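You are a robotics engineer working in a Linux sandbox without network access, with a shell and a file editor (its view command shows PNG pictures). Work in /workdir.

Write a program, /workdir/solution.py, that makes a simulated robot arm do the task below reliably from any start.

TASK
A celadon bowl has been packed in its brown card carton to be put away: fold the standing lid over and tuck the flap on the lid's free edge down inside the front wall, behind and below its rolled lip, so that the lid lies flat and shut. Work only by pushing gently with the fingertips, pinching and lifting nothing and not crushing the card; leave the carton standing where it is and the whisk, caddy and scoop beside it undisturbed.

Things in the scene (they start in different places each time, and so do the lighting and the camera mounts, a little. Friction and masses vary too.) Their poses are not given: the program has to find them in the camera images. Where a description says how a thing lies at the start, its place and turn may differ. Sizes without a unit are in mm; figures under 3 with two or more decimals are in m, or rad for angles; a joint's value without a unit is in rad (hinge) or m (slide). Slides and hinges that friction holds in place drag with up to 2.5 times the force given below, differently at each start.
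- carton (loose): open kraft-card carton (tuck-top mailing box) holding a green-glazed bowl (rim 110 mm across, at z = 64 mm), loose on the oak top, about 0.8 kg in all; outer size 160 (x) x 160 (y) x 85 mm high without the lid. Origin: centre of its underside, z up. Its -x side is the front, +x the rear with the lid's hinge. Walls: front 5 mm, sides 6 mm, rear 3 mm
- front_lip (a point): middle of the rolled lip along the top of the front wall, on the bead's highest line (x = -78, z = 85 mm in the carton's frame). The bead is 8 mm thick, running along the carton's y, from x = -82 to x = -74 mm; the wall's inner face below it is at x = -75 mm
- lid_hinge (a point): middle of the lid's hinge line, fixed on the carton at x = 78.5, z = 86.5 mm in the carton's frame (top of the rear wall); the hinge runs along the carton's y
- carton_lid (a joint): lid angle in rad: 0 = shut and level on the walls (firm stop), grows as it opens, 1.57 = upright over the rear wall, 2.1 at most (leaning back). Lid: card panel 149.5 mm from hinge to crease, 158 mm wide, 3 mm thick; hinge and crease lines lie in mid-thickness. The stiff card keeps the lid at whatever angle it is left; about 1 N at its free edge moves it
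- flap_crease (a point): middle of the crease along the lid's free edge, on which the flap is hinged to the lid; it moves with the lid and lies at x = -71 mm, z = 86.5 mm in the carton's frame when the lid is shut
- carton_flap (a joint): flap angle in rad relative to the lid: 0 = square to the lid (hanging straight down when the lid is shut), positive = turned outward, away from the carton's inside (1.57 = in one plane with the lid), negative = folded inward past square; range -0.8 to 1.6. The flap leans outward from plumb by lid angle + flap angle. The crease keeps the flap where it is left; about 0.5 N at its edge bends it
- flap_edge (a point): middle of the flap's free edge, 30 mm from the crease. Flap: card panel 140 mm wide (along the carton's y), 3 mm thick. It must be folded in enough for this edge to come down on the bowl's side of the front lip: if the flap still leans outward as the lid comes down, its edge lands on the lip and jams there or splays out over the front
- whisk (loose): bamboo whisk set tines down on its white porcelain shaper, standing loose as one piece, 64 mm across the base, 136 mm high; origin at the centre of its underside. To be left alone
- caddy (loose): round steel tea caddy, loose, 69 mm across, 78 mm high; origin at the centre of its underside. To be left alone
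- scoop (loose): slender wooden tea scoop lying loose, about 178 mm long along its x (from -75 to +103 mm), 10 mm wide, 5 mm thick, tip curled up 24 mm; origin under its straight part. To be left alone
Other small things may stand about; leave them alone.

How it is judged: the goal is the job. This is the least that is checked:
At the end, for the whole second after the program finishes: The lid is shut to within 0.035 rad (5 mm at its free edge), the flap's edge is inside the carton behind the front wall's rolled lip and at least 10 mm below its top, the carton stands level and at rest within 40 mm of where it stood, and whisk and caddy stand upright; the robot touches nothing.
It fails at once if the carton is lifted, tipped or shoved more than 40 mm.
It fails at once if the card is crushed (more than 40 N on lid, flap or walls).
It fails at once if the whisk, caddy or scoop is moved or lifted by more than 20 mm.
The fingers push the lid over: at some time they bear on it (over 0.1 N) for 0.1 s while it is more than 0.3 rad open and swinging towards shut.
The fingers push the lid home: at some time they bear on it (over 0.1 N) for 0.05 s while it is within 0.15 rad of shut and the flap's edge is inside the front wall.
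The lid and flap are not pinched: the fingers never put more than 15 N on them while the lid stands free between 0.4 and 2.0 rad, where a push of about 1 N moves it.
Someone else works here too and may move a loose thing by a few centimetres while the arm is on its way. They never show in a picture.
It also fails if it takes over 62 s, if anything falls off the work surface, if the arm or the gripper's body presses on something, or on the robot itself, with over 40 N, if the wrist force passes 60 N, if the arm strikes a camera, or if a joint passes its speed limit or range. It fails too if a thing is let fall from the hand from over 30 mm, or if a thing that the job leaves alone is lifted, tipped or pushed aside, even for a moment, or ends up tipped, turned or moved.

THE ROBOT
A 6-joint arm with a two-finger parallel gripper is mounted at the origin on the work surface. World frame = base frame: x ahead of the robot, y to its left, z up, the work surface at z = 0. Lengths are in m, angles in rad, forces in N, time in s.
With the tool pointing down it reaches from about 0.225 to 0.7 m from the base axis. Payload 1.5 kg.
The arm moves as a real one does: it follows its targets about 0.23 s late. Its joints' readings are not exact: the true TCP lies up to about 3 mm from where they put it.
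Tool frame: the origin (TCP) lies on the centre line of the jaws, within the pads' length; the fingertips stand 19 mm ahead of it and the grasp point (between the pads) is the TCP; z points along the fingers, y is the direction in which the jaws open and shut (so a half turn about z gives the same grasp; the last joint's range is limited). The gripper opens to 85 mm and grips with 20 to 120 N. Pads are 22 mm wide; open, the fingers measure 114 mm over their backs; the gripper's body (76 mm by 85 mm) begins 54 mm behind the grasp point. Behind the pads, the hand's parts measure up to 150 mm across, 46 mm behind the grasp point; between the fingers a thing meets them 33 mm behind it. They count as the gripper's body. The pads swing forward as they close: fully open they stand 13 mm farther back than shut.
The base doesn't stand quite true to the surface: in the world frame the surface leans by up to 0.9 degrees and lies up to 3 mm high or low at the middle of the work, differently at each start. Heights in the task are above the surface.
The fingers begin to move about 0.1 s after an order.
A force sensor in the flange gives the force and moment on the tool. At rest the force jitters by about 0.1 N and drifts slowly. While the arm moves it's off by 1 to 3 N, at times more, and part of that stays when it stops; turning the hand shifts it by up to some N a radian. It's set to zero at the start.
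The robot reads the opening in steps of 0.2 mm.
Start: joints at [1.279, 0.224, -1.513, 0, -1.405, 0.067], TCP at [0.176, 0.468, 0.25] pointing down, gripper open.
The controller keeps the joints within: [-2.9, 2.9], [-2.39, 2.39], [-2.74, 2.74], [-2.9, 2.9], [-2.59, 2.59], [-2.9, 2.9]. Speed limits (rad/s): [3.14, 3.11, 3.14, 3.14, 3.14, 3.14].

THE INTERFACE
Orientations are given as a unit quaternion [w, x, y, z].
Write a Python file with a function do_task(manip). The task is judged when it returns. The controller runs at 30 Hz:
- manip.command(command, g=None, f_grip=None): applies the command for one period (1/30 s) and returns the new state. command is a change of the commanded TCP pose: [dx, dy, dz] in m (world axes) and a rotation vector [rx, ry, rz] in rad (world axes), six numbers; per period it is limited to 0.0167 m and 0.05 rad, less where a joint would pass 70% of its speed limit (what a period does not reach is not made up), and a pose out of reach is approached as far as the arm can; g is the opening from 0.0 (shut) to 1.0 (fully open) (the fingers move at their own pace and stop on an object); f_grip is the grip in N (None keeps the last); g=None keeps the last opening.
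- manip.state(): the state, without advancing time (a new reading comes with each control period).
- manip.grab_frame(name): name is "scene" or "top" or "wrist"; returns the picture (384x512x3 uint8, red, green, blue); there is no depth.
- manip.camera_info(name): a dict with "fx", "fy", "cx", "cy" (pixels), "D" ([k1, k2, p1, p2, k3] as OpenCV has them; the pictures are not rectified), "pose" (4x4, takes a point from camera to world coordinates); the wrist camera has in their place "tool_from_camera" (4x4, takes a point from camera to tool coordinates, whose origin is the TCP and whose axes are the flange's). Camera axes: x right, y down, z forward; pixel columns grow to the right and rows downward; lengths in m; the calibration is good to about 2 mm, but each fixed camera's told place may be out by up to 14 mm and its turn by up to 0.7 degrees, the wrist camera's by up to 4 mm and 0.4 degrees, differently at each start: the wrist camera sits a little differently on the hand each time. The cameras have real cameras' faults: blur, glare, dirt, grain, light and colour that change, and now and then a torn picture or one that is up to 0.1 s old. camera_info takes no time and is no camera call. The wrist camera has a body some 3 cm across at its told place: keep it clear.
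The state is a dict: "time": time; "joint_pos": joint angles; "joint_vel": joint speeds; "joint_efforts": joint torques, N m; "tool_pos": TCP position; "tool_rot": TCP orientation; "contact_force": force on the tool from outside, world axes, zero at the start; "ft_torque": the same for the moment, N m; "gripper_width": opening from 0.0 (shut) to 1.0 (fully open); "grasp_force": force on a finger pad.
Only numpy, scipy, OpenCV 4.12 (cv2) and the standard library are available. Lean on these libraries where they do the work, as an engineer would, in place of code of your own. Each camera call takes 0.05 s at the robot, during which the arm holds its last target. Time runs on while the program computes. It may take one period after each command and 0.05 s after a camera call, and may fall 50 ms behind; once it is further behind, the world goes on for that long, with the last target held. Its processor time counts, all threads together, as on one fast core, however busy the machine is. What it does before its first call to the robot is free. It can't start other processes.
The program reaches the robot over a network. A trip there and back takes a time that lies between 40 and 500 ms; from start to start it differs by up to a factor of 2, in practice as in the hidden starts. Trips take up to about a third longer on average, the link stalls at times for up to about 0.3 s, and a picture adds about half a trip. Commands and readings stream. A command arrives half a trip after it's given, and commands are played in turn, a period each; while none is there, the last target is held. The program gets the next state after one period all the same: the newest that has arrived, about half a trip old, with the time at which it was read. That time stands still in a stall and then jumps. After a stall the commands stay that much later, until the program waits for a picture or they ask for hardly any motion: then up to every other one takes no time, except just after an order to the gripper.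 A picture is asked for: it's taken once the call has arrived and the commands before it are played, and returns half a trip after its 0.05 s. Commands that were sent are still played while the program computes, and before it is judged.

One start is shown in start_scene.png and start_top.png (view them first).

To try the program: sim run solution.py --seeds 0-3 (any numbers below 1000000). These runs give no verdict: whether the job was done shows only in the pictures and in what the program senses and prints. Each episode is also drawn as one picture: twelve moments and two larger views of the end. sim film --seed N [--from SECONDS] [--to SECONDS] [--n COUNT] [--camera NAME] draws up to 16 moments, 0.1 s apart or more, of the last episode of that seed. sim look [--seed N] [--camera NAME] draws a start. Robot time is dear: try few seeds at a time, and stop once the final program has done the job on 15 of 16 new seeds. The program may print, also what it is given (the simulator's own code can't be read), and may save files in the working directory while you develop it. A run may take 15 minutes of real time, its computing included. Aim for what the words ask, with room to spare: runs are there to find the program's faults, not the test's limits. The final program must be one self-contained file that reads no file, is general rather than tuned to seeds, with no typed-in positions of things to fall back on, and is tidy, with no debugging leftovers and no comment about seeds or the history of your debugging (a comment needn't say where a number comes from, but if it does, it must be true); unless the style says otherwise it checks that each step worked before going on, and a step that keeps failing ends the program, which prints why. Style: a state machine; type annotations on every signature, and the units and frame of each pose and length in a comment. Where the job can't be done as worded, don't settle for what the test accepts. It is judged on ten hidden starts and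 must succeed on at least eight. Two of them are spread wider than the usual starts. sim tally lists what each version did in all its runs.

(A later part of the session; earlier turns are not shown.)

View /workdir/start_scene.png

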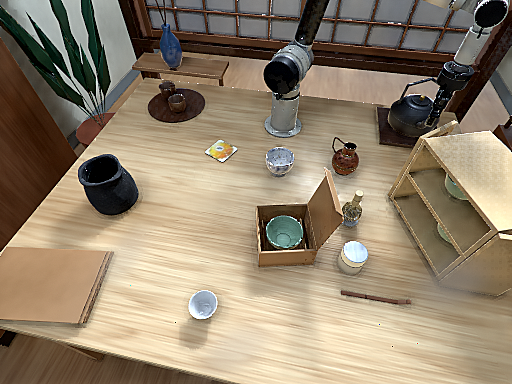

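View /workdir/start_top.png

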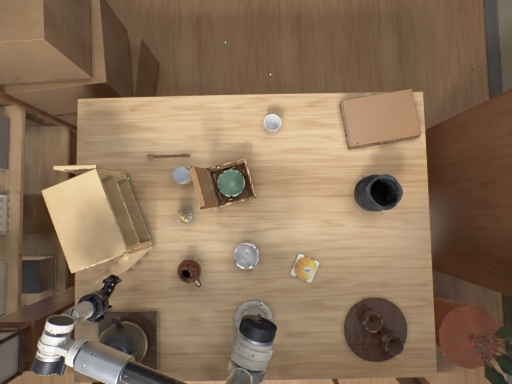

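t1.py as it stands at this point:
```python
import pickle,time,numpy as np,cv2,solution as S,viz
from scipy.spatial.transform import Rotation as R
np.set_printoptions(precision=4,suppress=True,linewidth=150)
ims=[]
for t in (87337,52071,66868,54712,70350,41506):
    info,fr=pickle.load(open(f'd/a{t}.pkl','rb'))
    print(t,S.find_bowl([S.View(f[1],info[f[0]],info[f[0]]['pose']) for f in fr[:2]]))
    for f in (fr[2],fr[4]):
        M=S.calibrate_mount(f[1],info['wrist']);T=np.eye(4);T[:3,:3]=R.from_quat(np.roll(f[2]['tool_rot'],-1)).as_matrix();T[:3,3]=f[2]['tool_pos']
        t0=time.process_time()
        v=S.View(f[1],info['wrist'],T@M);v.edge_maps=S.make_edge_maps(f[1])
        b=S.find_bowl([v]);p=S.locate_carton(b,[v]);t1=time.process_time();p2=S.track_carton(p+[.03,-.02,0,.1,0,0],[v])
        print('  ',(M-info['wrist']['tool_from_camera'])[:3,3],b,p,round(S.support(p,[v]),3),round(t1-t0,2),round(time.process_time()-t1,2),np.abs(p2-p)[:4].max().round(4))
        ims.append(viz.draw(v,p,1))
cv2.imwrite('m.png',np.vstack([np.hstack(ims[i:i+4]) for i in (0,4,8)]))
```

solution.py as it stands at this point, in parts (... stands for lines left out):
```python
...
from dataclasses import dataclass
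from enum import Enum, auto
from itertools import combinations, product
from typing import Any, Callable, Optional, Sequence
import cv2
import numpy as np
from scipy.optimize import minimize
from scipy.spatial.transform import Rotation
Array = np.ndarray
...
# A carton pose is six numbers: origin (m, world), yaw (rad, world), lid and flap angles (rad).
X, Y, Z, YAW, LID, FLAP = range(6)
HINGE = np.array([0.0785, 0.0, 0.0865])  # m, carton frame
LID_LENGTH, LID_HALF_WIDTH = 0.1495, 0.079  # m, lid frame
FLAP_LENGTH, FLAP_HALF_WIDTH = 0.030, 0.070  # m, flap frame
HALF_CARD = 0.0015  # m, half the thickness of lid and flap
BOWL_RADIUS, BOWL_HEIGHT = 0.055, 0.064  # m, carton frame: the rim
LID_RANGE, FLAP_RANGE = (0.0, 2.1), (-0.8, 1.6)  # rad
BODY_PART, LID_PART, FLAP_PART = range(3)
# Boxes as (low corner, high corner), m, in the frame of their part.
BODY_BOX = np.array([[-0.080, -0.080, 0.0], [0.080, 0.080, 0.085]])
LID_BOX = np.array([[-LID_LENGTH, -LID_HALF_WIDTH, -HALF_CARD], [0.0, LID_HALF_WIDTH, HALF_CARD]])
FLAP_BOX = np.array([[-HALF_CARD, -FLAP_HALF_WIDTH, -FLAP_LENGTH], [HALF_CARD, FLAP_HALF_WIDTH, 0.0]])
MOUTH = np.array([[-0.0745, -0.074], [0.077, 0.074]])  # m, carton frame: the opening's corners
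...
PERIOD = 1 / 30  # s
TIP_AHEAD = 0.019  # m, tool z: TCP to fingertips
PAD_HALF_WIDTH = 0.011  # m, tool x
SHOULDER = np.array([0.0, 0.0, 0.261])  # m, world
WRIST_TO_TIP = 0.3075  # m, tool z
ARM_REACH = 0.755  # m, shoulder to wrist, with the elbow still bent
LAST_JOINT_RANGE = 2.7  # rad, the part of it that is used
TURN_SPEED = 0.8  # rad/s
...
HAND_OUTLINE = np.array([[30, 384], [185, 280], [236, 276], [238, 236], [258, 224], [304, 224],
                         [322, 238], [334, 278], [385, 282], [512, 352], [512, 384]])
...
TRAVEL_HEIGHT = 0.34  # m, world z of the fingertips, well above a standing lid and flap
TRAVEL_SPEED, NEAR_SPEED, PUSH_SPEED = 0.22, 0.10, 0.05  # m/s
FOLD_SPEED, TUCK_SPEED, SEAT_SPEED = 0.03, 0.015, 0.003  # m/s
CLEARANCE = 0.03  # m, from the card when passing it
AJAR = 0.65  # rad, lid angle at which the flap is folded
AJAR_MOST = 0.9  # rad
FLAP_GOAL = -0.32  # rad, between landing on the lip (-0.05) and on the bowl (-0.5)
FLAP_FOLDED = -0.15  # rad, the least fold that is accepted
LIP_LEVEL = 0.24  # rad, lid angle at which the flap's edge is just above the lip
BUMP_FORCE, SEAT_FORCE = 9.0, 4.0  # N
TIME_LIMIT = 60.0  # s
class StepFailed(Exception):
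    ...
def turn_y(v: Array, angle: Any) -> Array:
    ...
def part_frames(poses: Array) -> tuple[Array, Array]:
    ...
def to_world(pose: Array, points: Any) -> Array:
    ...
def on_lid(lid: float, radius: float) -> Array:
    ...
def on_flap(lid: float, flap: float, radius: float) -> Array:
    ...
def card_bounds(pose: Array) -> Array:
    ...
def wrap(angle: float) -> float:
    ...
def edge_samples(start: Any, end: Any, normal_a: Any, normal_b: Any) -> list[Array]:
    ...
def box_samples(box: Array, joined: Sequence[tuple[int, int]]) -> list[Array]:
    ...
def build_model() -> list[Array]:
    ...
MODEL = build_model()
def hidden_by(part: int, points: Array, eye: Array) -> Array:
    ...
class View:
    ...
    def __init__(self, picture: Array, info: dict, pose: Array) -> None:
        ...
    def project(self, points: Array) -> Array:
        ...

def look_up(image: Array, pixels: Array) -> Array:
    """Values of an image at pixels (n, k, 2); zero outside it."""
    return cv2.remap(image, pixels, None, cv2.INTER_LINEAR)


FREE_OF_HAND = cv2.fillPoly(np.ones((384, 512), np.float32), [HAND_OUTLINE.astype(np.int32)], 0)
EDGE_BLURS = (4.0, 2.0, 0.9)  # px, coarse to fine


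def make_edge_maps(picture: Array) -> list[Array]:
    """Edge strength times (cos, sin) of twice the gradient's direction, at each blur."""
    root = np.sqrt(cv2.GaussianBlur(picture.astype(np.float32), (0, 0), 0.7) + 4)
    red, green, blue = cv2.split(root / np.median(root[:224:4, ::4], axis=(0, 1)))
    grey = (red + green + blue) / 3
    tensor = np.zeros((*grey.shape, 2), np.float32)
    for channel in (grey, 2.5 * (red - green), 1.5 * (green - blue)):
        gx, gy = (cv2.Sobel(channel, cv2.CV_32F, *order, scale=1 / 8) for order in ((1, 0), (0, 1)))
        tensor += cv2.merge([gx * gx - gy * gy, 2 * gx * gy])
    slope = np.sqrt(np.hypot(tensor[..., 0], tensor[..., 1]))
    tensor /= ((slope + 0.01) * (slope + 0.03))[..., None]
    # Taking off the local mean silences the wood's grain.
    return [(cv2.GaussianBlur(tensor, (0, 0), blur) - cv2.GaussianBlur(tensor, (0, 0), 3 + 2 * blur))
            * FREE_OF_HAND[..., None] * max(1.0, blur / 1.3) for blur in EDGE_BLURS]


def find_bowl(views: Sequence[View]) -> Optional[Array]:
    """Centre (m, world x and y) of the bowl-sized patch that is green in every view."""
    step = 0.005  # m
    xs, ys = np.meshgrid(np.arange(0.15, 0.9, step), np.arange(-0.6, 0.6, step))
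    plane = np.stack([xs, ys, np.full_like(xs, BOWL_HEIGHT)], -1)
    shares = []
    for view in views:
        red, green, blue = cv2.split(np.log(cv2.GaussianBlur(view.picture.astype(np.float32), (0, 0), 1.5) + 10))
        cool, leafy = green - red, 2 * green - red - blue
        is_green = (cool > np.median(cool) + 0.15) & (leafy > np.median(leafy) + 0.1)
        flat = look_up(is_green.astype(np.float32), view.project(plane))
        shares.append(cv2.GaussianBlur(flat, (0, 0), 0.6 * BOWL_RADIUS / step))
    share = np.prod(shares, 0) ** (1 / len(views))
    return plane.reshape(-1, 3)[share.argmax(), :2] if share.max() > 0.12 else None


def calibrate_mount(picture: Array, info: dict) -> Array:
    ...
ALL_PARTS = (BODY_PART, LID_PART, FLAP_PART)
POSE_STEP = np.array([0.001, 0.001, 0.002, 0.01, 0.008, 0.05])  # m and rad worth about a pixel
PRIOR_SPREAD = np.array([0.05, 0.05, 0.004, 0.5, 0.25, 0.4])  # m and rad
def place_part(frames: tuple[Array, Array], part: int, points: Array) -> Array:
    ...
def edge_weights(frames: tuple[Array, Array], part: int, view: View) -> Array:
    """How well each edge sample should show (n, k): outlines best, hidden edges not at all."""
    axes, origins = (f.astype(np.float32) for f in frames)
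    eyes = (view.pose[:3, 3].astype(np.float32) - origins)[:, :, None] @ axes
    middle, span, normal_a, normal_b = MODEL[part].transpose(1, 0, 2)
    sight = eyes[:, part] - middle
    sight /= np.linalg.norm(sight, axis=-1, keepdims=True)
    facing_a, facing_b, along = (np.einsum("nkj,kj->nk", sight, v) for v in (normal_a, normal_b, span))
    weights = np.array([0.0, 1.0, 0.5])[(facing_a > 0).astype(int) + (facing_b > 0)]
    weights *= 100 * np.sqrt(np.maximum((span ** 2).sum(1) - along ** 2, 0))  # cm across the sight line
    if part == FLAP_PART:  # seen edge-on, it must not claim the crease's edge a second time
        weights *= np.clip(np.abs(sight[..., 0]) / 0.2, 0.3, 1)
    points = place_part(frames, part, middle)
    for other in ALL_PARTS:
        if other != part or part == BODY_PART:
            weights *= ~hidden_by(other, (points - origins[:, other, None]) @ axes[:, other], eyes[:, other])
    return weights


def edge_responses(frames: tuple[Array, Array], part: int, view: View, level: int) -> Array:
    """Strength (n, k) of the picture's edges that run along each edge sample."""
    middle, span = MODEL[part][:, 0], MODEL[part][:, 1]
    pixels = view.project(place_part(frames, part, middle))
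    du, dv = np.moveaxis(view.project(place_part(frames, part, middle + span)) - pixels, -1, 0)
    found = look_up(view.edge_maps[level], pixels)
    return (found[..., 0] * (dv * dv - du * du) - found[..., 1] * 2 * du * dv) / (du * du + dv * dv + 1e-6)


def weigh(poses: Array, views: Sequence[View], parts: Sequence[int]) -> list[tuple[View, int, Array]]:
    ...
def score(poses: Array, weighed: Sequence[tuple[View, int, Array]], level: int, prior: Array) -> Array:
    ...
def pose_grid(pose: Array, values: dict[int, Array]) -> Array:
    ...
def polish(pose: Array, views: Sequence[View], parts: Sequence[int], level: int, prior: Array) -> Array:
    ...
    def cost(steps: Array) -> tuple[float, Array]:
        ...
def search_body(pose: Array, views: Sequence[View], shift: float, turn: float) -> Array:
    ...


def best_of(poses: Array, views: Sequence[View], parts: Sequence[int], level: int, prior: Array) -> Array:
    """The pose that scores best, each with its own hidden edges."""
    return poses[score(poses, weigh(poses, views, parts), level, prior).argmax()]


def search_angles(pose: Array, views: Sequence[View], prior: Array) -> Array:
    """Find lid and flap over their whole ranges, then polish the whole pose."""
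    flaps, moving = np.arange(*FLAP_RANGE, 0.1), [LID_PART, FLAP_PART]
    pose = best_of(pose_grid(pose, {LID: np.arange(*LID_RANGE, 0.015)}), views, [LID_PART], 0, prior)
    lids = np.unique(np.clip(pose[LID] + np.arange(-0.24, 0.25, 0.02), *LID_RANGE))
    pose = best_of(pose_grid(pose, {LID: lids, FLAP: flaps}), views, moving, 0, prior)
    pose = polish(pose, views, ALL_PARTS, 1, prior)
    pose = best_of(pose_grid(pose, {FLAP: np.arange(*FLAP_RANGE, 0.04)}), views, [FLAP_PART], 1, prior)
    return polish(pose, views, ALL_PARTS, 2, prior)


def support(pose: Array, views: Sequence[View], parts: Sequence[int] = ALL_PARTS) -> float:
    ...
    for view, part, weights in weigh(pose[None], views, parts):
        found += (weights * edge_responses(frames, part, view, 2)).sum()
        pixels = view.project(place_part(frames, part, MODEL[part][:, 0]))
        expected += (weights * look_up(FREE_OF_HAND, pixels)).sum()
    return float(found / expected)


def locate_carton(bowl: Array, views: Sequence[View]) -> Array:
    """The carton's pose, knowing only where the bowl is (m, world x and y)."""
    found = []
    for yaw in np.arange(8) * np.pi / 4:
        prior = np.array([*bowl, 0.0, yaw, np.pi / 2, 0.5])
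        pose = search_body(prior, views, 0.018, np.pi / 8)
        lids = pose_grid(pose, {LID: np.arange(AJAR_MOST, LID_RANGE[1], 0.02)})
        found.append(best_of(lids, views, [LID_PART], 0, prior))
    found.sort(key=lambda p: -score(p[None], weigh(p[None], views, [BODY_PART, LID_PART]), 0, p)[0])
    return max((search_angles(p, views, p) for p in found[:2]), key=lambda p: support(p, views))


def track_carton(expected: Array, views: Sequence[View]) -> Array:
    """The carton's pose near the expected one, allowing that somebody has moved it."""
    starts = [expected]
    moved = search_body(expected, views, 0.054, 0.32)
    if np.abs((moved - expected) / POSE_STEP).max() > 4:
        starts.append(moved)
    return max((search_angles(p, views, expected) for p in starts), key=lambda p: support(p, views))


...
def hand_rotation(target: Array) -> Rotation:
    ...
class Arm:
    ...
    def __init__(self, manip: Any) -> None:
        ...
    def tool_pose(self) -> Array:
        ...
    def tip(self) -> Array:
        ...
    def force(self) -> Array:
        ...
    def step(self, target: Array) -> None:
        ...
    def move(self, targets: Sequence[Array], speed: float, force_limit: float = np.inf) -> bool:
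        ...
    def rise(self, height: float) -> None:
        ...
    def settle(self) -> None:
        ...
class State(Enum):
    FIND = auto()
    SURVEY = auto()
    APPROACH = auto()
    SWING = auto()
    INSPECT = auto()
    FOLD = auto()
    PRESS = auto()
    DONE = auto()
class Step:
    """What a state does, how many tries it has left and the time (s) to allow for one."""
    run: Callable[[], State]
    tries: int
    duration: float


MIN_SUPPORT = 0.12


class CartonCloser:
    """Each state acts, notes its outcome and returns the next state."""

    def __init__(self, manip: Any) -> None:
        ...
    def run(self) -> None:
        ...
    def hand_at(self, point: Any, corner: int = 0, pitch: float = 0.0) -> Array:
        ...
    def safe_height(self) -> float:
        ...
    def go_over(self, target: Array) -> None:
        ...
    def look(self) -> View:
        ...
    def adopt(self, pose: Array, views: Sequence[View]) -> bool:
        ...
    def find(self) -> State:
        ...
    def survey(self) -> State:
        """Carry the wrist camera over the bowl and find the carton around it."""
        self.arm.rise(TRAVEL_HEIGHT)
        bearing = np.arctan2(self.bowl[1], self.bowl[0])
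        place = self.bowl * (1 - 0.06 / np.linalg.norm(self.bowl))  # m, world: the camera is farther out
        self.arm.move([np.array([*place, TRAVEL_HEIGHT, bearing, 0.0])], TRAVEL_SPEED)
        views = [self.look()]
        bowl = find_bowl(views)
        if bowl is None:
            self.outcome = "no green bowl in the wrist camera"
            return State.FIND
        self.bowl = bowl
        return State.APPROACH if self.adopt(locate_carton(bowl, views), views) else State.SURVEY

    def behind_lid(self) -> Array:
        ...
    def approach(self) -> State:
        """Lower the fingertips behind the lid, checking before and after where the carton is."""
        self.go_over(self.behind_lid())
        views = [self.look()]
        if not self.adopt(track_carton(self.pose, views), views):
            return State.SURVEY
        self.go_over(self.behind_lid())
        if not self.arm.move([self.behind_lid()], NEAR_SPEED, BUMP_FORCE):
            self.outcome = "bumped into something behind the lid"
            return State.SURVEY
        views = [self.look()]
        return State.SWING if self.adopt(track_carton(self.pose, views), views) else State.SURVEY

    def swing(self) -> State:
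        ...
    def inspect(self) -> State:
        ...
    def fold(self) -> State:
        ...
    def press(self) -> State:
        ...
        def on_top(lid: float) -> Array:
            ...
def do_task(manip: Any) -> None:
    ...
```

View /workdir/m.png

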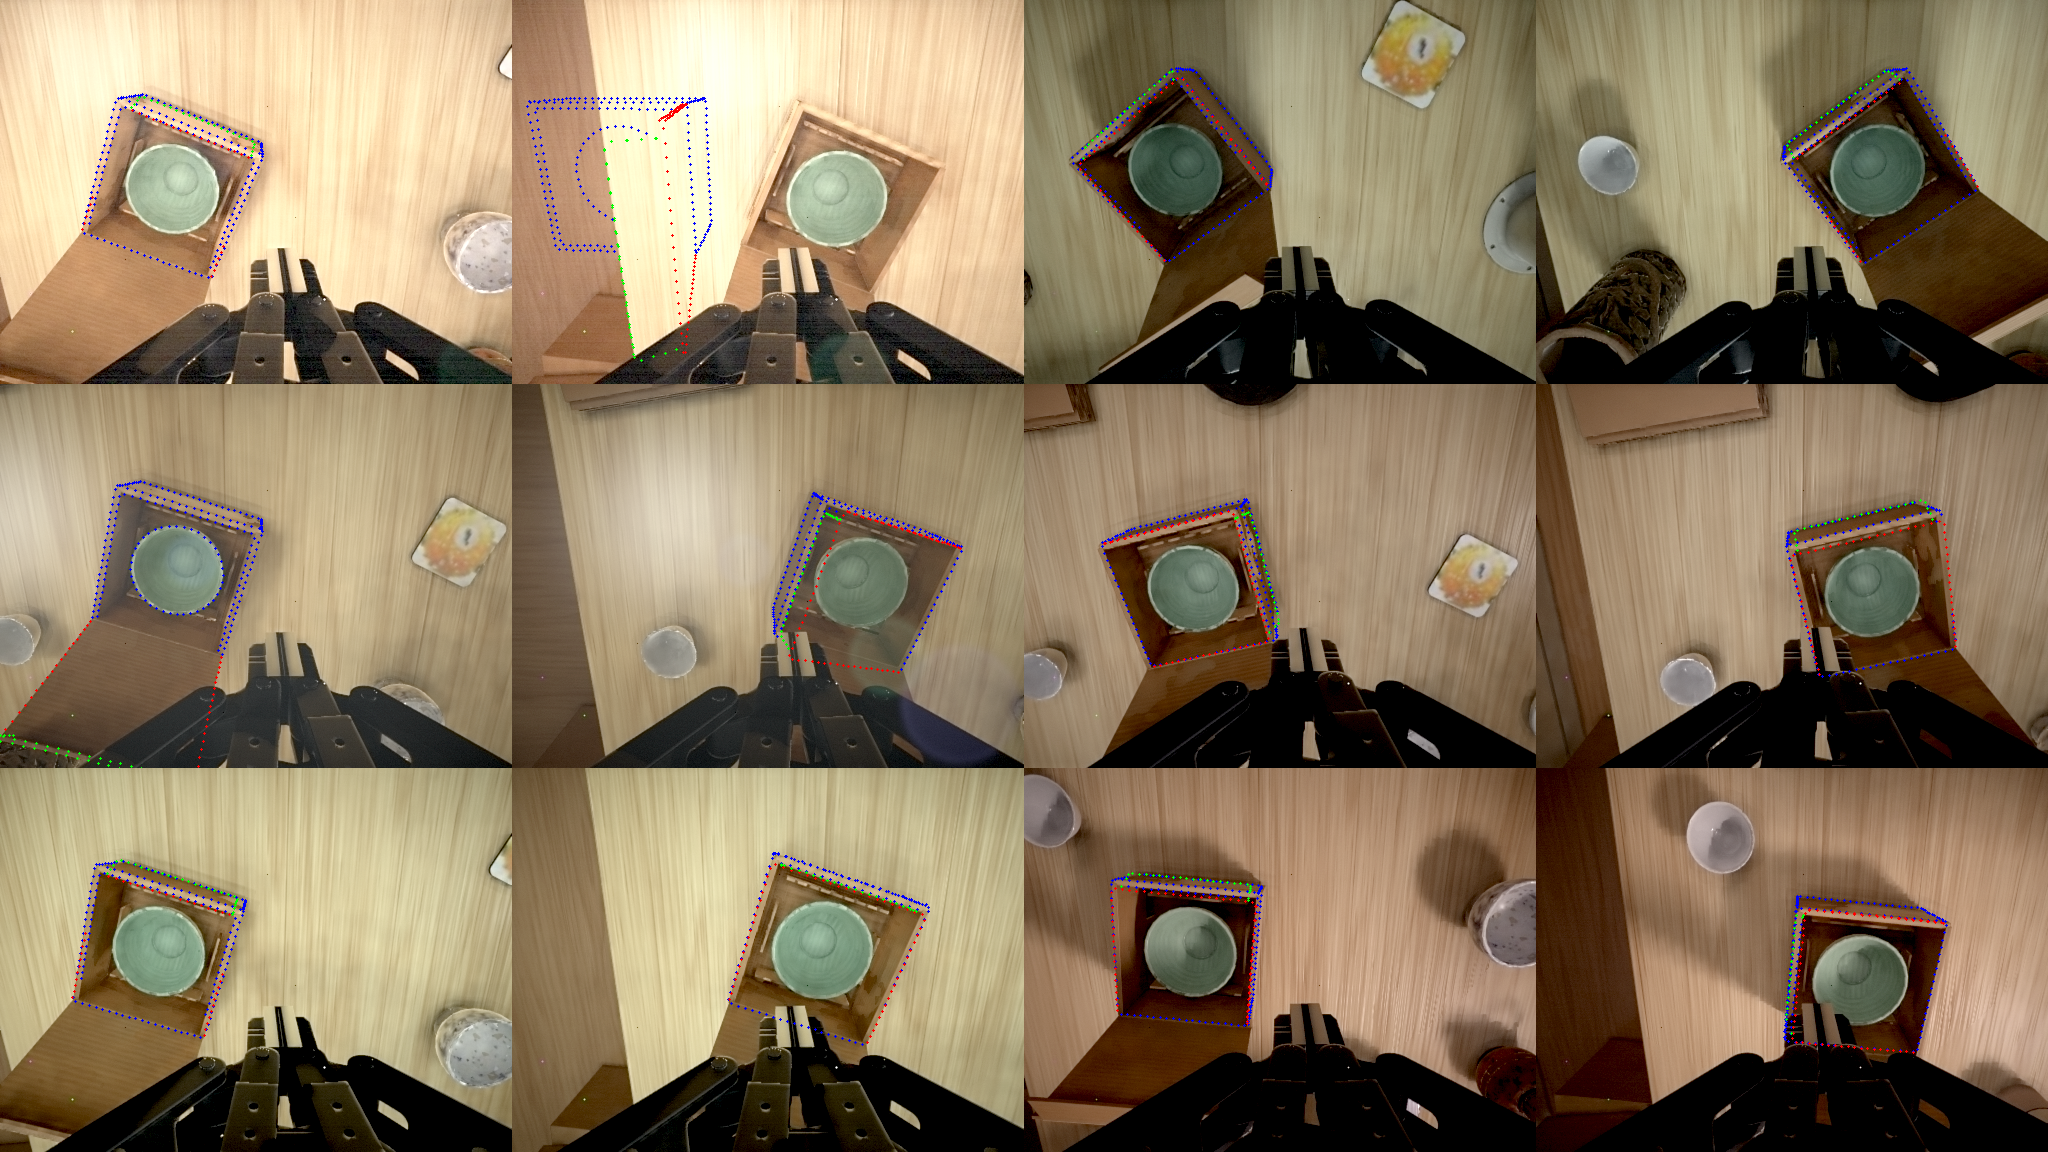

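```bash
cd /workdir; cat > ed.py <<'E'
def sub(*pairs):
    s=open('solution.py').read()
    for a,b in pairs:
        assert a in s,a
        s=s.replace(a,b)
    open('solution.py','w').write(s)
E
python3 - <<'E'
from ed import sub
sub(('''(leafy > np.median(leafy) + 0.1)
''','''(leafy > np.median(leafy) + 0.1)
        is_green &= view.picture[..., 0] < 235  # overexposed wood loses its red first
'''),
('''def search_angles(pose: Array, views: Sequence[View], prior: Array) -> Array:
    """Find lid and flap over their whole ranges, then polish the whole pose."""''',
'''def search_angles(pose: Array, views: Sequence[View], prior: Array, lid_range: tuple[float, float]) -> Array:
    """Find the lid within a range (rad) and the flap anywhere, then polish the whole pose."""'''),
("np.arange(*LID_RANGE, 0.015)","np.arange(*lid_range, 0.015)"),
("0.25, 0.02), *LID_RANGE))","0.25, 0.02), *lid_range))"),
("np.arange(AJAR_MOST, LID_RANGE[1], 0.02)","np.arange(*LID_STANDING, 0.02)"),
("search_angles(p, views, p)","search_angles(p, views, p, LID_STANDING)"),
("search_angles(p, views, expected)","search_angles(p, views, expected, lid_range)"),
("    starts = [expected]\n","    lid_range = LID_OPEN if expected[LID] > LID_OPEN[0] else (0.0, expected[LID] + 0.1)  # rad\n    starts = [expected]\n"),
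("LID_RANGE, FLAP_RANGE = (0.0, 2.1), (-0.8, 1.6)  # rad","LID_STANDING, LID_OPEN, FLAP_RANGE = (0.9, 2.1), (0.25, 2.1), (-0.8, 1.6)  # rad, ranges searched"),
("MIN_SUPPORT = 0.12","MIN_SUPPORT = 0.07"))
E
python3 t1.py
cat > wrap.py <<'E'

import pickle as _pk
_do=do_task
def do_task(m):
    info={n:m.camera_info(n) for n in ("scene","top","wrist")}
    tag=int(abs(info['scene']['pose'][:3].sum())*1e7)%100000
    print('tag',tag); fr=[];log=[];calls=[]
    class W:
        state=staticmethod(m.state); camera_info=staticmethod(m.camera_info)
        def command(s,*a,**k):
            r=m.command(*a,**k); log.append((a[0],r)); return r
        def grab_frame(s,n):
            im=m.grab_frame(n); fr.append((n,im,m.state())); return im
    g=globals()
    for nm in ('track_carton','locate_carton'):
        def f(e,views,*a,_o=g[nm],_n=nm):
            r=_o(e,views,*a); calls.append((_n,np.array(e),[(v.picture,v.pose) for v in views],r.copy(),a)); return r
        g[nm]=f
    try: _do(W())
    finally:
        W().grab_frame('scene')
        _pk.dump((info,fr,log,calls),open(f'/workdir/d/RUN_{tag}.pkl','wb'))
E
cat > dev.sh <<'E'
cat solution.py > dev.py; sed "s/RUN/$1/" wrap.py >> dev.py; sim run dev.py --seeds $2 | tee d/$1.log
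E
```

View /workdir/m.png

```text
87337 [ 0.66 -0.06]
   [ 0.0044 -0.0002  0.0014] [ 0.665 -0.06 ] [ 0.6632 -0.0601  0.0014  1.1881  1.8613  0.6159] 0.21 1.19 0.9 0.0019
   [ 0.0044 -0.0007  0.0014] [ 0.665 -0.06 ] [ 0.6643 -0.0595  0.      1.1854  1.7249  0.4804] 0.192 1.49 0.77 0.0041
52071 [ 0.49  -0.075]
   [0.0039 0.0039 0.0013] [ 0.485 -0.09 ] [ 0.4865 -0.0896 -0.0031  2.2113  1.7035  0.5212] 0.256 1.6 0.89 0.0003
   [0.0039 0.0039 0.0013] [ 0.485 -0.09 ] [ 0.4864 -0.0897 -0.0009  2.2105  1.7287  0.295 ] 0.249 1.55 0.76 0.0001
66868 [ 0.585 -0.19 ]
   [0.0044 0.0007 0.0014] [ 0.57  -0.195] [ 0.5694 -0.1943 -0.0058  1.2658  1.7876  0.5503] 0.194 1.15 0.85 0.001
   [0.0057 0.0003 0.0019] [ 0.57  -0.195] [ 0.57   -0.1953 -0.0055  2.8393  1.0089  0.8754] 0.164 1.26 0.79 0.0059
54712 [ 0.585 -0.23 ]
   [0.0027 0.0007 0.0009] [ 0.58  -0.225] [ 0.5786 -0.2223 -0.0014  1.8073  1.0582 -0.803 ] 0.198 1.2 0.83 0.0007
   [0.0027 0.0007 0.0009] [ 0.58  -0.225] [ 0.5805 -0.2218 -0.0013  1.8074  1.605   0.4801] 0.294 1.23 0.72 0.0004
70350 [ 0.665 -0.11 ]
   [0.0005 0.0012 0.0002] [ 0.675 -0.105] [ 0.6751 -0.1049 -0.0009  1.2605  1.8083  0.2279] 0.255 1.03 0.76 0.0023
   [0.0005 0.0012 0.0002] [ 0.675 -0.105] [ 0.6771 -0.1047 -0.0013  1.26    1.7998  0.4802] 0.233 1.47 0.66 0.0083
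41506 [0.655 0.06 ]
   [-0.0008 -0.0002 -0.0003] [0.65  0.055] [ 0.6523  0.0593 -0.0041  1.4732  1.6289  0.3548] 0.232 1.75 1.0 0.0004
   [-0.0008 -0.0002 -0.0003] [0.655 0.055] [ 0.6517  0.0627 -0.019   3.0526  1.1352  1.0802] 0.215 1.68 0.84 0.006
```

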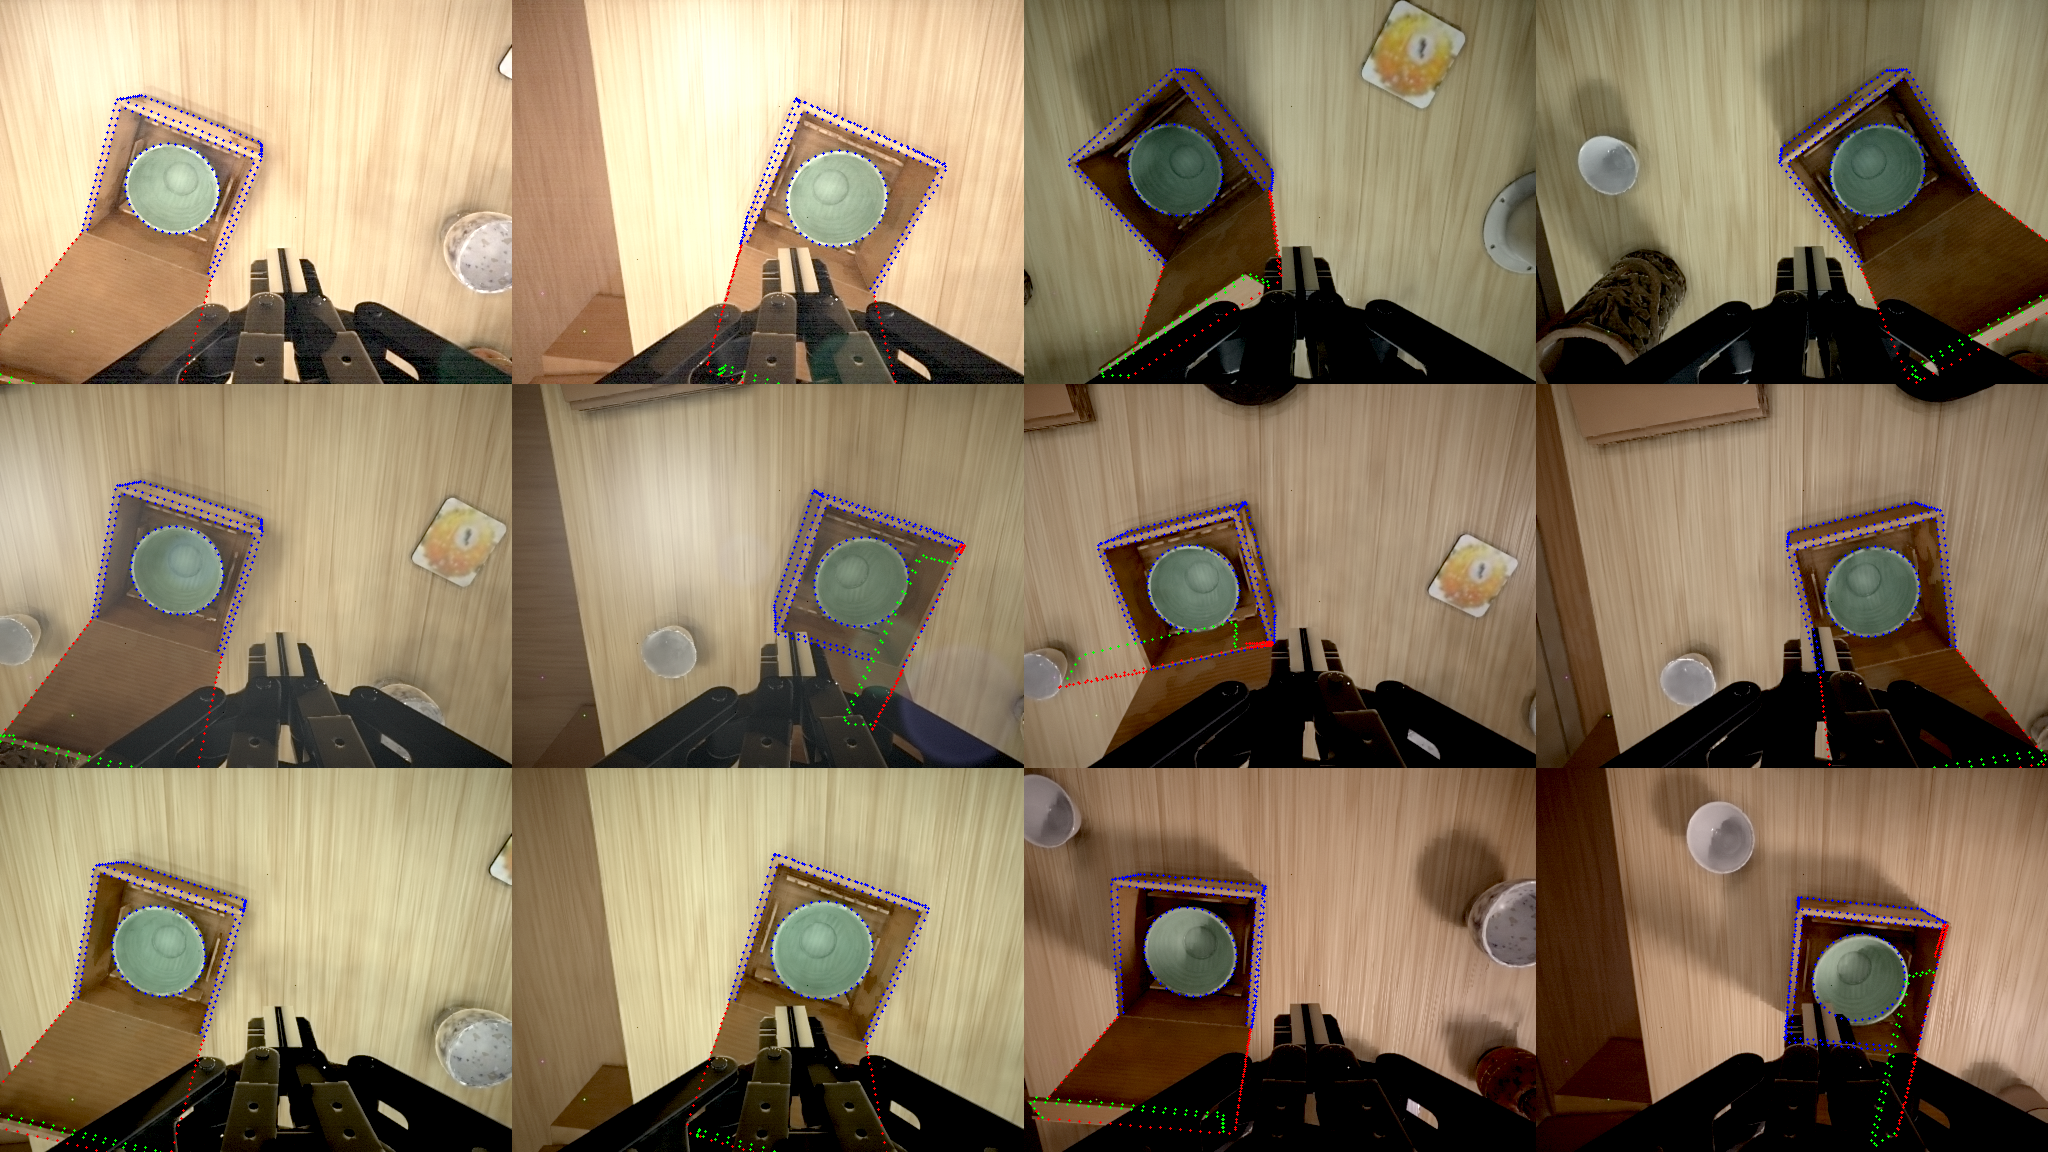

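```bash
cd /workdir; python3 - <<'E'
from ed import sub
sub(('''    return [(cv2.GaussianBlur(tensor, (0, 0), blur) - cv2.GaussianBlur(tensor, (0, 0), 3 + 2 * blur))
            * FREE_OF_HAND[..., None] * max(1.0, blur / 1.3) for blur in EDGE_BLURS]
''','''    maps = [(cv2.GaussianBlur(tensor, (0, 0), blur) - cv2.GaussianBlur(tensor, (0, 0), 3 + 2 * blur))
            * max(1.0, blur / 1.3) for blur in EDGE_BLURS]
    return [np.dstack([edges * FREE_OF_HAND[..., None], FREE_OF_HAND]) for edges in maps]
'''),
('''twice the gradient's direction, at each blur."""''','''twice the gradient's direction, and the usable area, at each blur."""'''),
('''run along each edge sample."""''','''run along each edge sample; negative if missing."""'''),
('''    return (found[..., 0] * (dv * dv - du * du) - found[..., 1] * 2 * du * dv) / (du * du + dv * dv + 1e-6)
''','''    along = (found[..., 0] * (dv * dv - du * du) - found[..., 1] * 2 * du * dv) / (du * du + dv * dv + 1e-6)
    return along - FAINTEST_EDGE * found[..., 2]
'''),
("EDGE_BLURS = (","FAINTEST_EDGE = 0.05  # a weaker edge counts against the pose that expects it\nEDGE_BLURS = ("),
('''    if part == FLAP_PART:  # seen edge-on, it must not claim the crease's edge a second time
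        weights *= np.clip(np.abs(sight[..., 0]) / 0.2, 0.3, 1)
''','''    # A panel seen edge-on must not claim a second time the edge it hangs on.
    if part == LID_PART:
        weights *= np.clip(np.abs(sight[..., 2]) / 0.06, 0.3, 1)
    if part == FLAP_PART:
        weights *= np.clip(np.abs(sight[..., 0]) / 0.2, 0.3, 1)
'''))
E
python3 t1.py; bash dev.sh b 0-1
```

```text
87337 [ 0.66 -0.06]
   [ 0.0044 -0.0002  0.0014] [ 0.665 -0.06 ] [ 0.6633 -0.0602  0.0013  1.1861  1.8823  0.5585] 0.159 1.5 1.08 0.0014
   [ 0.0044 -0.0007  0.0014] [ 0.665 -0.06 ] [ 0.6644 -0.0595  0.0002  1.1856  1.7248  0.4804] 0.143 1.57 1.01 0.0042
52071 [ 0.49  -0.075]
   [0.0039 0.0039 0.0013] [ 0.485 -0.09 ] [ 0.4864 -0.0896 -0.003   2.2114  1.703   0.5229] 0.206 1.87 1.06 0.0012
   [0.0039 0.0039 0.0013] [ 0.485 -0.09 ] [ 0.4864 -0.0897 -0.0008  2.21    1.7285  0.2945] 0.199 1.67 0.95 0.0002
66868 [ 0.585 -0.19 ]
   [0.0044 0.0007 0.0014] [ 0.57  -0.195] [ 0.5694 -0.1943 -0.0058  1.2656  1.7882  0.5482] 0.145 1.69 1.02 0.0006
   [0.0057 0.0003 0.0019] [ 0.57  -0.195] [ 0.5709 -0.1951 -0.0045  1.2708  1.575   0.4805] 0.147 1.44 0.84 0.0013
54712 [ 0.585 -0.23 ]
   [0.0027 0.0007 0.0009] [ 0.58  -0.225] [ 0.5781 -0.2224  0.      1.8093  1.6651  0.4805] 0.196 1.42 0.85 0.0004
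   [0.0027 0.0007 0.0009] [ 0.58  -0.225] [ 0.5805 -0.2218 -0.0011  1.8081  1.605   0.48  ] 0.244 1.39 1.05 0.0008
70350 [ 0.665 -0.11 ]
   [0.0005 0.0012 0.0002] [ 0.675 -0.105] [ 0.6752 -0.1049 -0.0011  1.2599  1.8112  0.2227] 0.206 1.24 0.98 0.0021
   [0.0005 0.0012 0.0002] [ 0.675 -0.105] [ 0.6771 -0.1047 -0.0012  1.2601  1.7997  0.4804] 0.183 1.88 0.85 0.0001
41506 [0.655 0.06 ]
   [-0.0008 -0.0002 -0.0003] [0.65  0.055] [ 0.6523  0.0593 -0.004   1.4732  1.6283  0.3566] 0.182 1.75 1.13 0.0008
   [-0.0008 -0.0002 -0.0003] [0.655 0.055] [ 0.6526  0.061  -0.0034  1.479   1.575   0.4808] 0.179 1.75 1.08 0.0003
seed 0: ran (39.79 s, 1.55 s of it while the program computed)
  peaks (forces smoothed over 0.04 s; joint_speed as a share of its limit): {'wrist_N': 7.51, 'joint_speed': 0.36}
  printed:
    tag 87337
      0.4 s FIND: bowl at (0.660, -0.060) m
      5.6 s SURVEY: carton at (0.6640, -0.0578, 0.0013) m, yaw 1.185, lid 1.880, flap 0.55 rad (fit 0.13)
     11.1 s APPROACH: carton at (0.6626, -0.0601, 0.0020) m, yaw 1.187, lid 1.878, flap 0.55 rad (fit 0.24)
     15.3 s SWING: lid pushed over
     18.8 s INSPECT: carton at (0.6635, -0.0606, 0.0009) m, yaw 1.187, lid 0.677, flap 0.56 rad (fit 0.16)
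     22.8 s FOLD: flap pushed in
     26.6 s INSPECT: carton at (0.6629, -0.0610, 0.0025) m, yaw 1.188, lid 0.686, flap -0.26 rad (fit 0.18)
     34.8 s PRESS: stop felt at -1.8 mm from shut
     38.3 s INSPECT: carton at (0.6620, -0.0612, 0.0015) m, yaw 1.186, lid -0.011, flap -0.19 rad (fit 0.10)
    The carton is shut.
seed 1: ran (37.05 s, 1.57 s of it while the program computed)
  peaks (forces smoothed over 0.04 s; joint_speed as a share of its limit): {'wrist_N': 8.46, 'joint_speed': 0.31}
  printed:
    tag 52071
      0.4 s FIND: bowl at (0.490, -0.075) m
      5.3 s SURVEY: carton at (0.4877, -0.0883, -0.0009) m, yaw 2.209, lid 1.704, flap 0.44 rad (fit 0.20)
      9.7 s APPROACH: carton at (0.4872, -0.0909, -0.0019) m, yaw 2.212, lid 1.721, flap 0.28 rad (fit 0.21)
     13.3 s SWING: lid pushed over
     16.9 s INSPECT: carton at (0.4875, -0.0894, -0.0002) m, yaw 2.214, lid 0.655, flap 0.30 rad (fit 0.20)
     20.9 s FOLD: flap pushed in
     24.4 s INSPECT: carton at (0.4873, -0.0895, -0.0002) m, yaw 2.214, lid 0.658, flap -0.21 rad (fit 0.20)
     32.3 s PRESS: stop felt at -1.0 mm from shut
     35.5 s INSPECT: carton at (0.4873, -0.0902, 0.0002) m, yaw 2.213, lid -0.013, flap -0.00 rad (fit 0.13)
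    The carton is shut.
seed 0 drawn, picture: /workdir/pics/film_9_0.png
seed 1 drawn, picture: /workdir/pics/film_9_1.png
2 run
```

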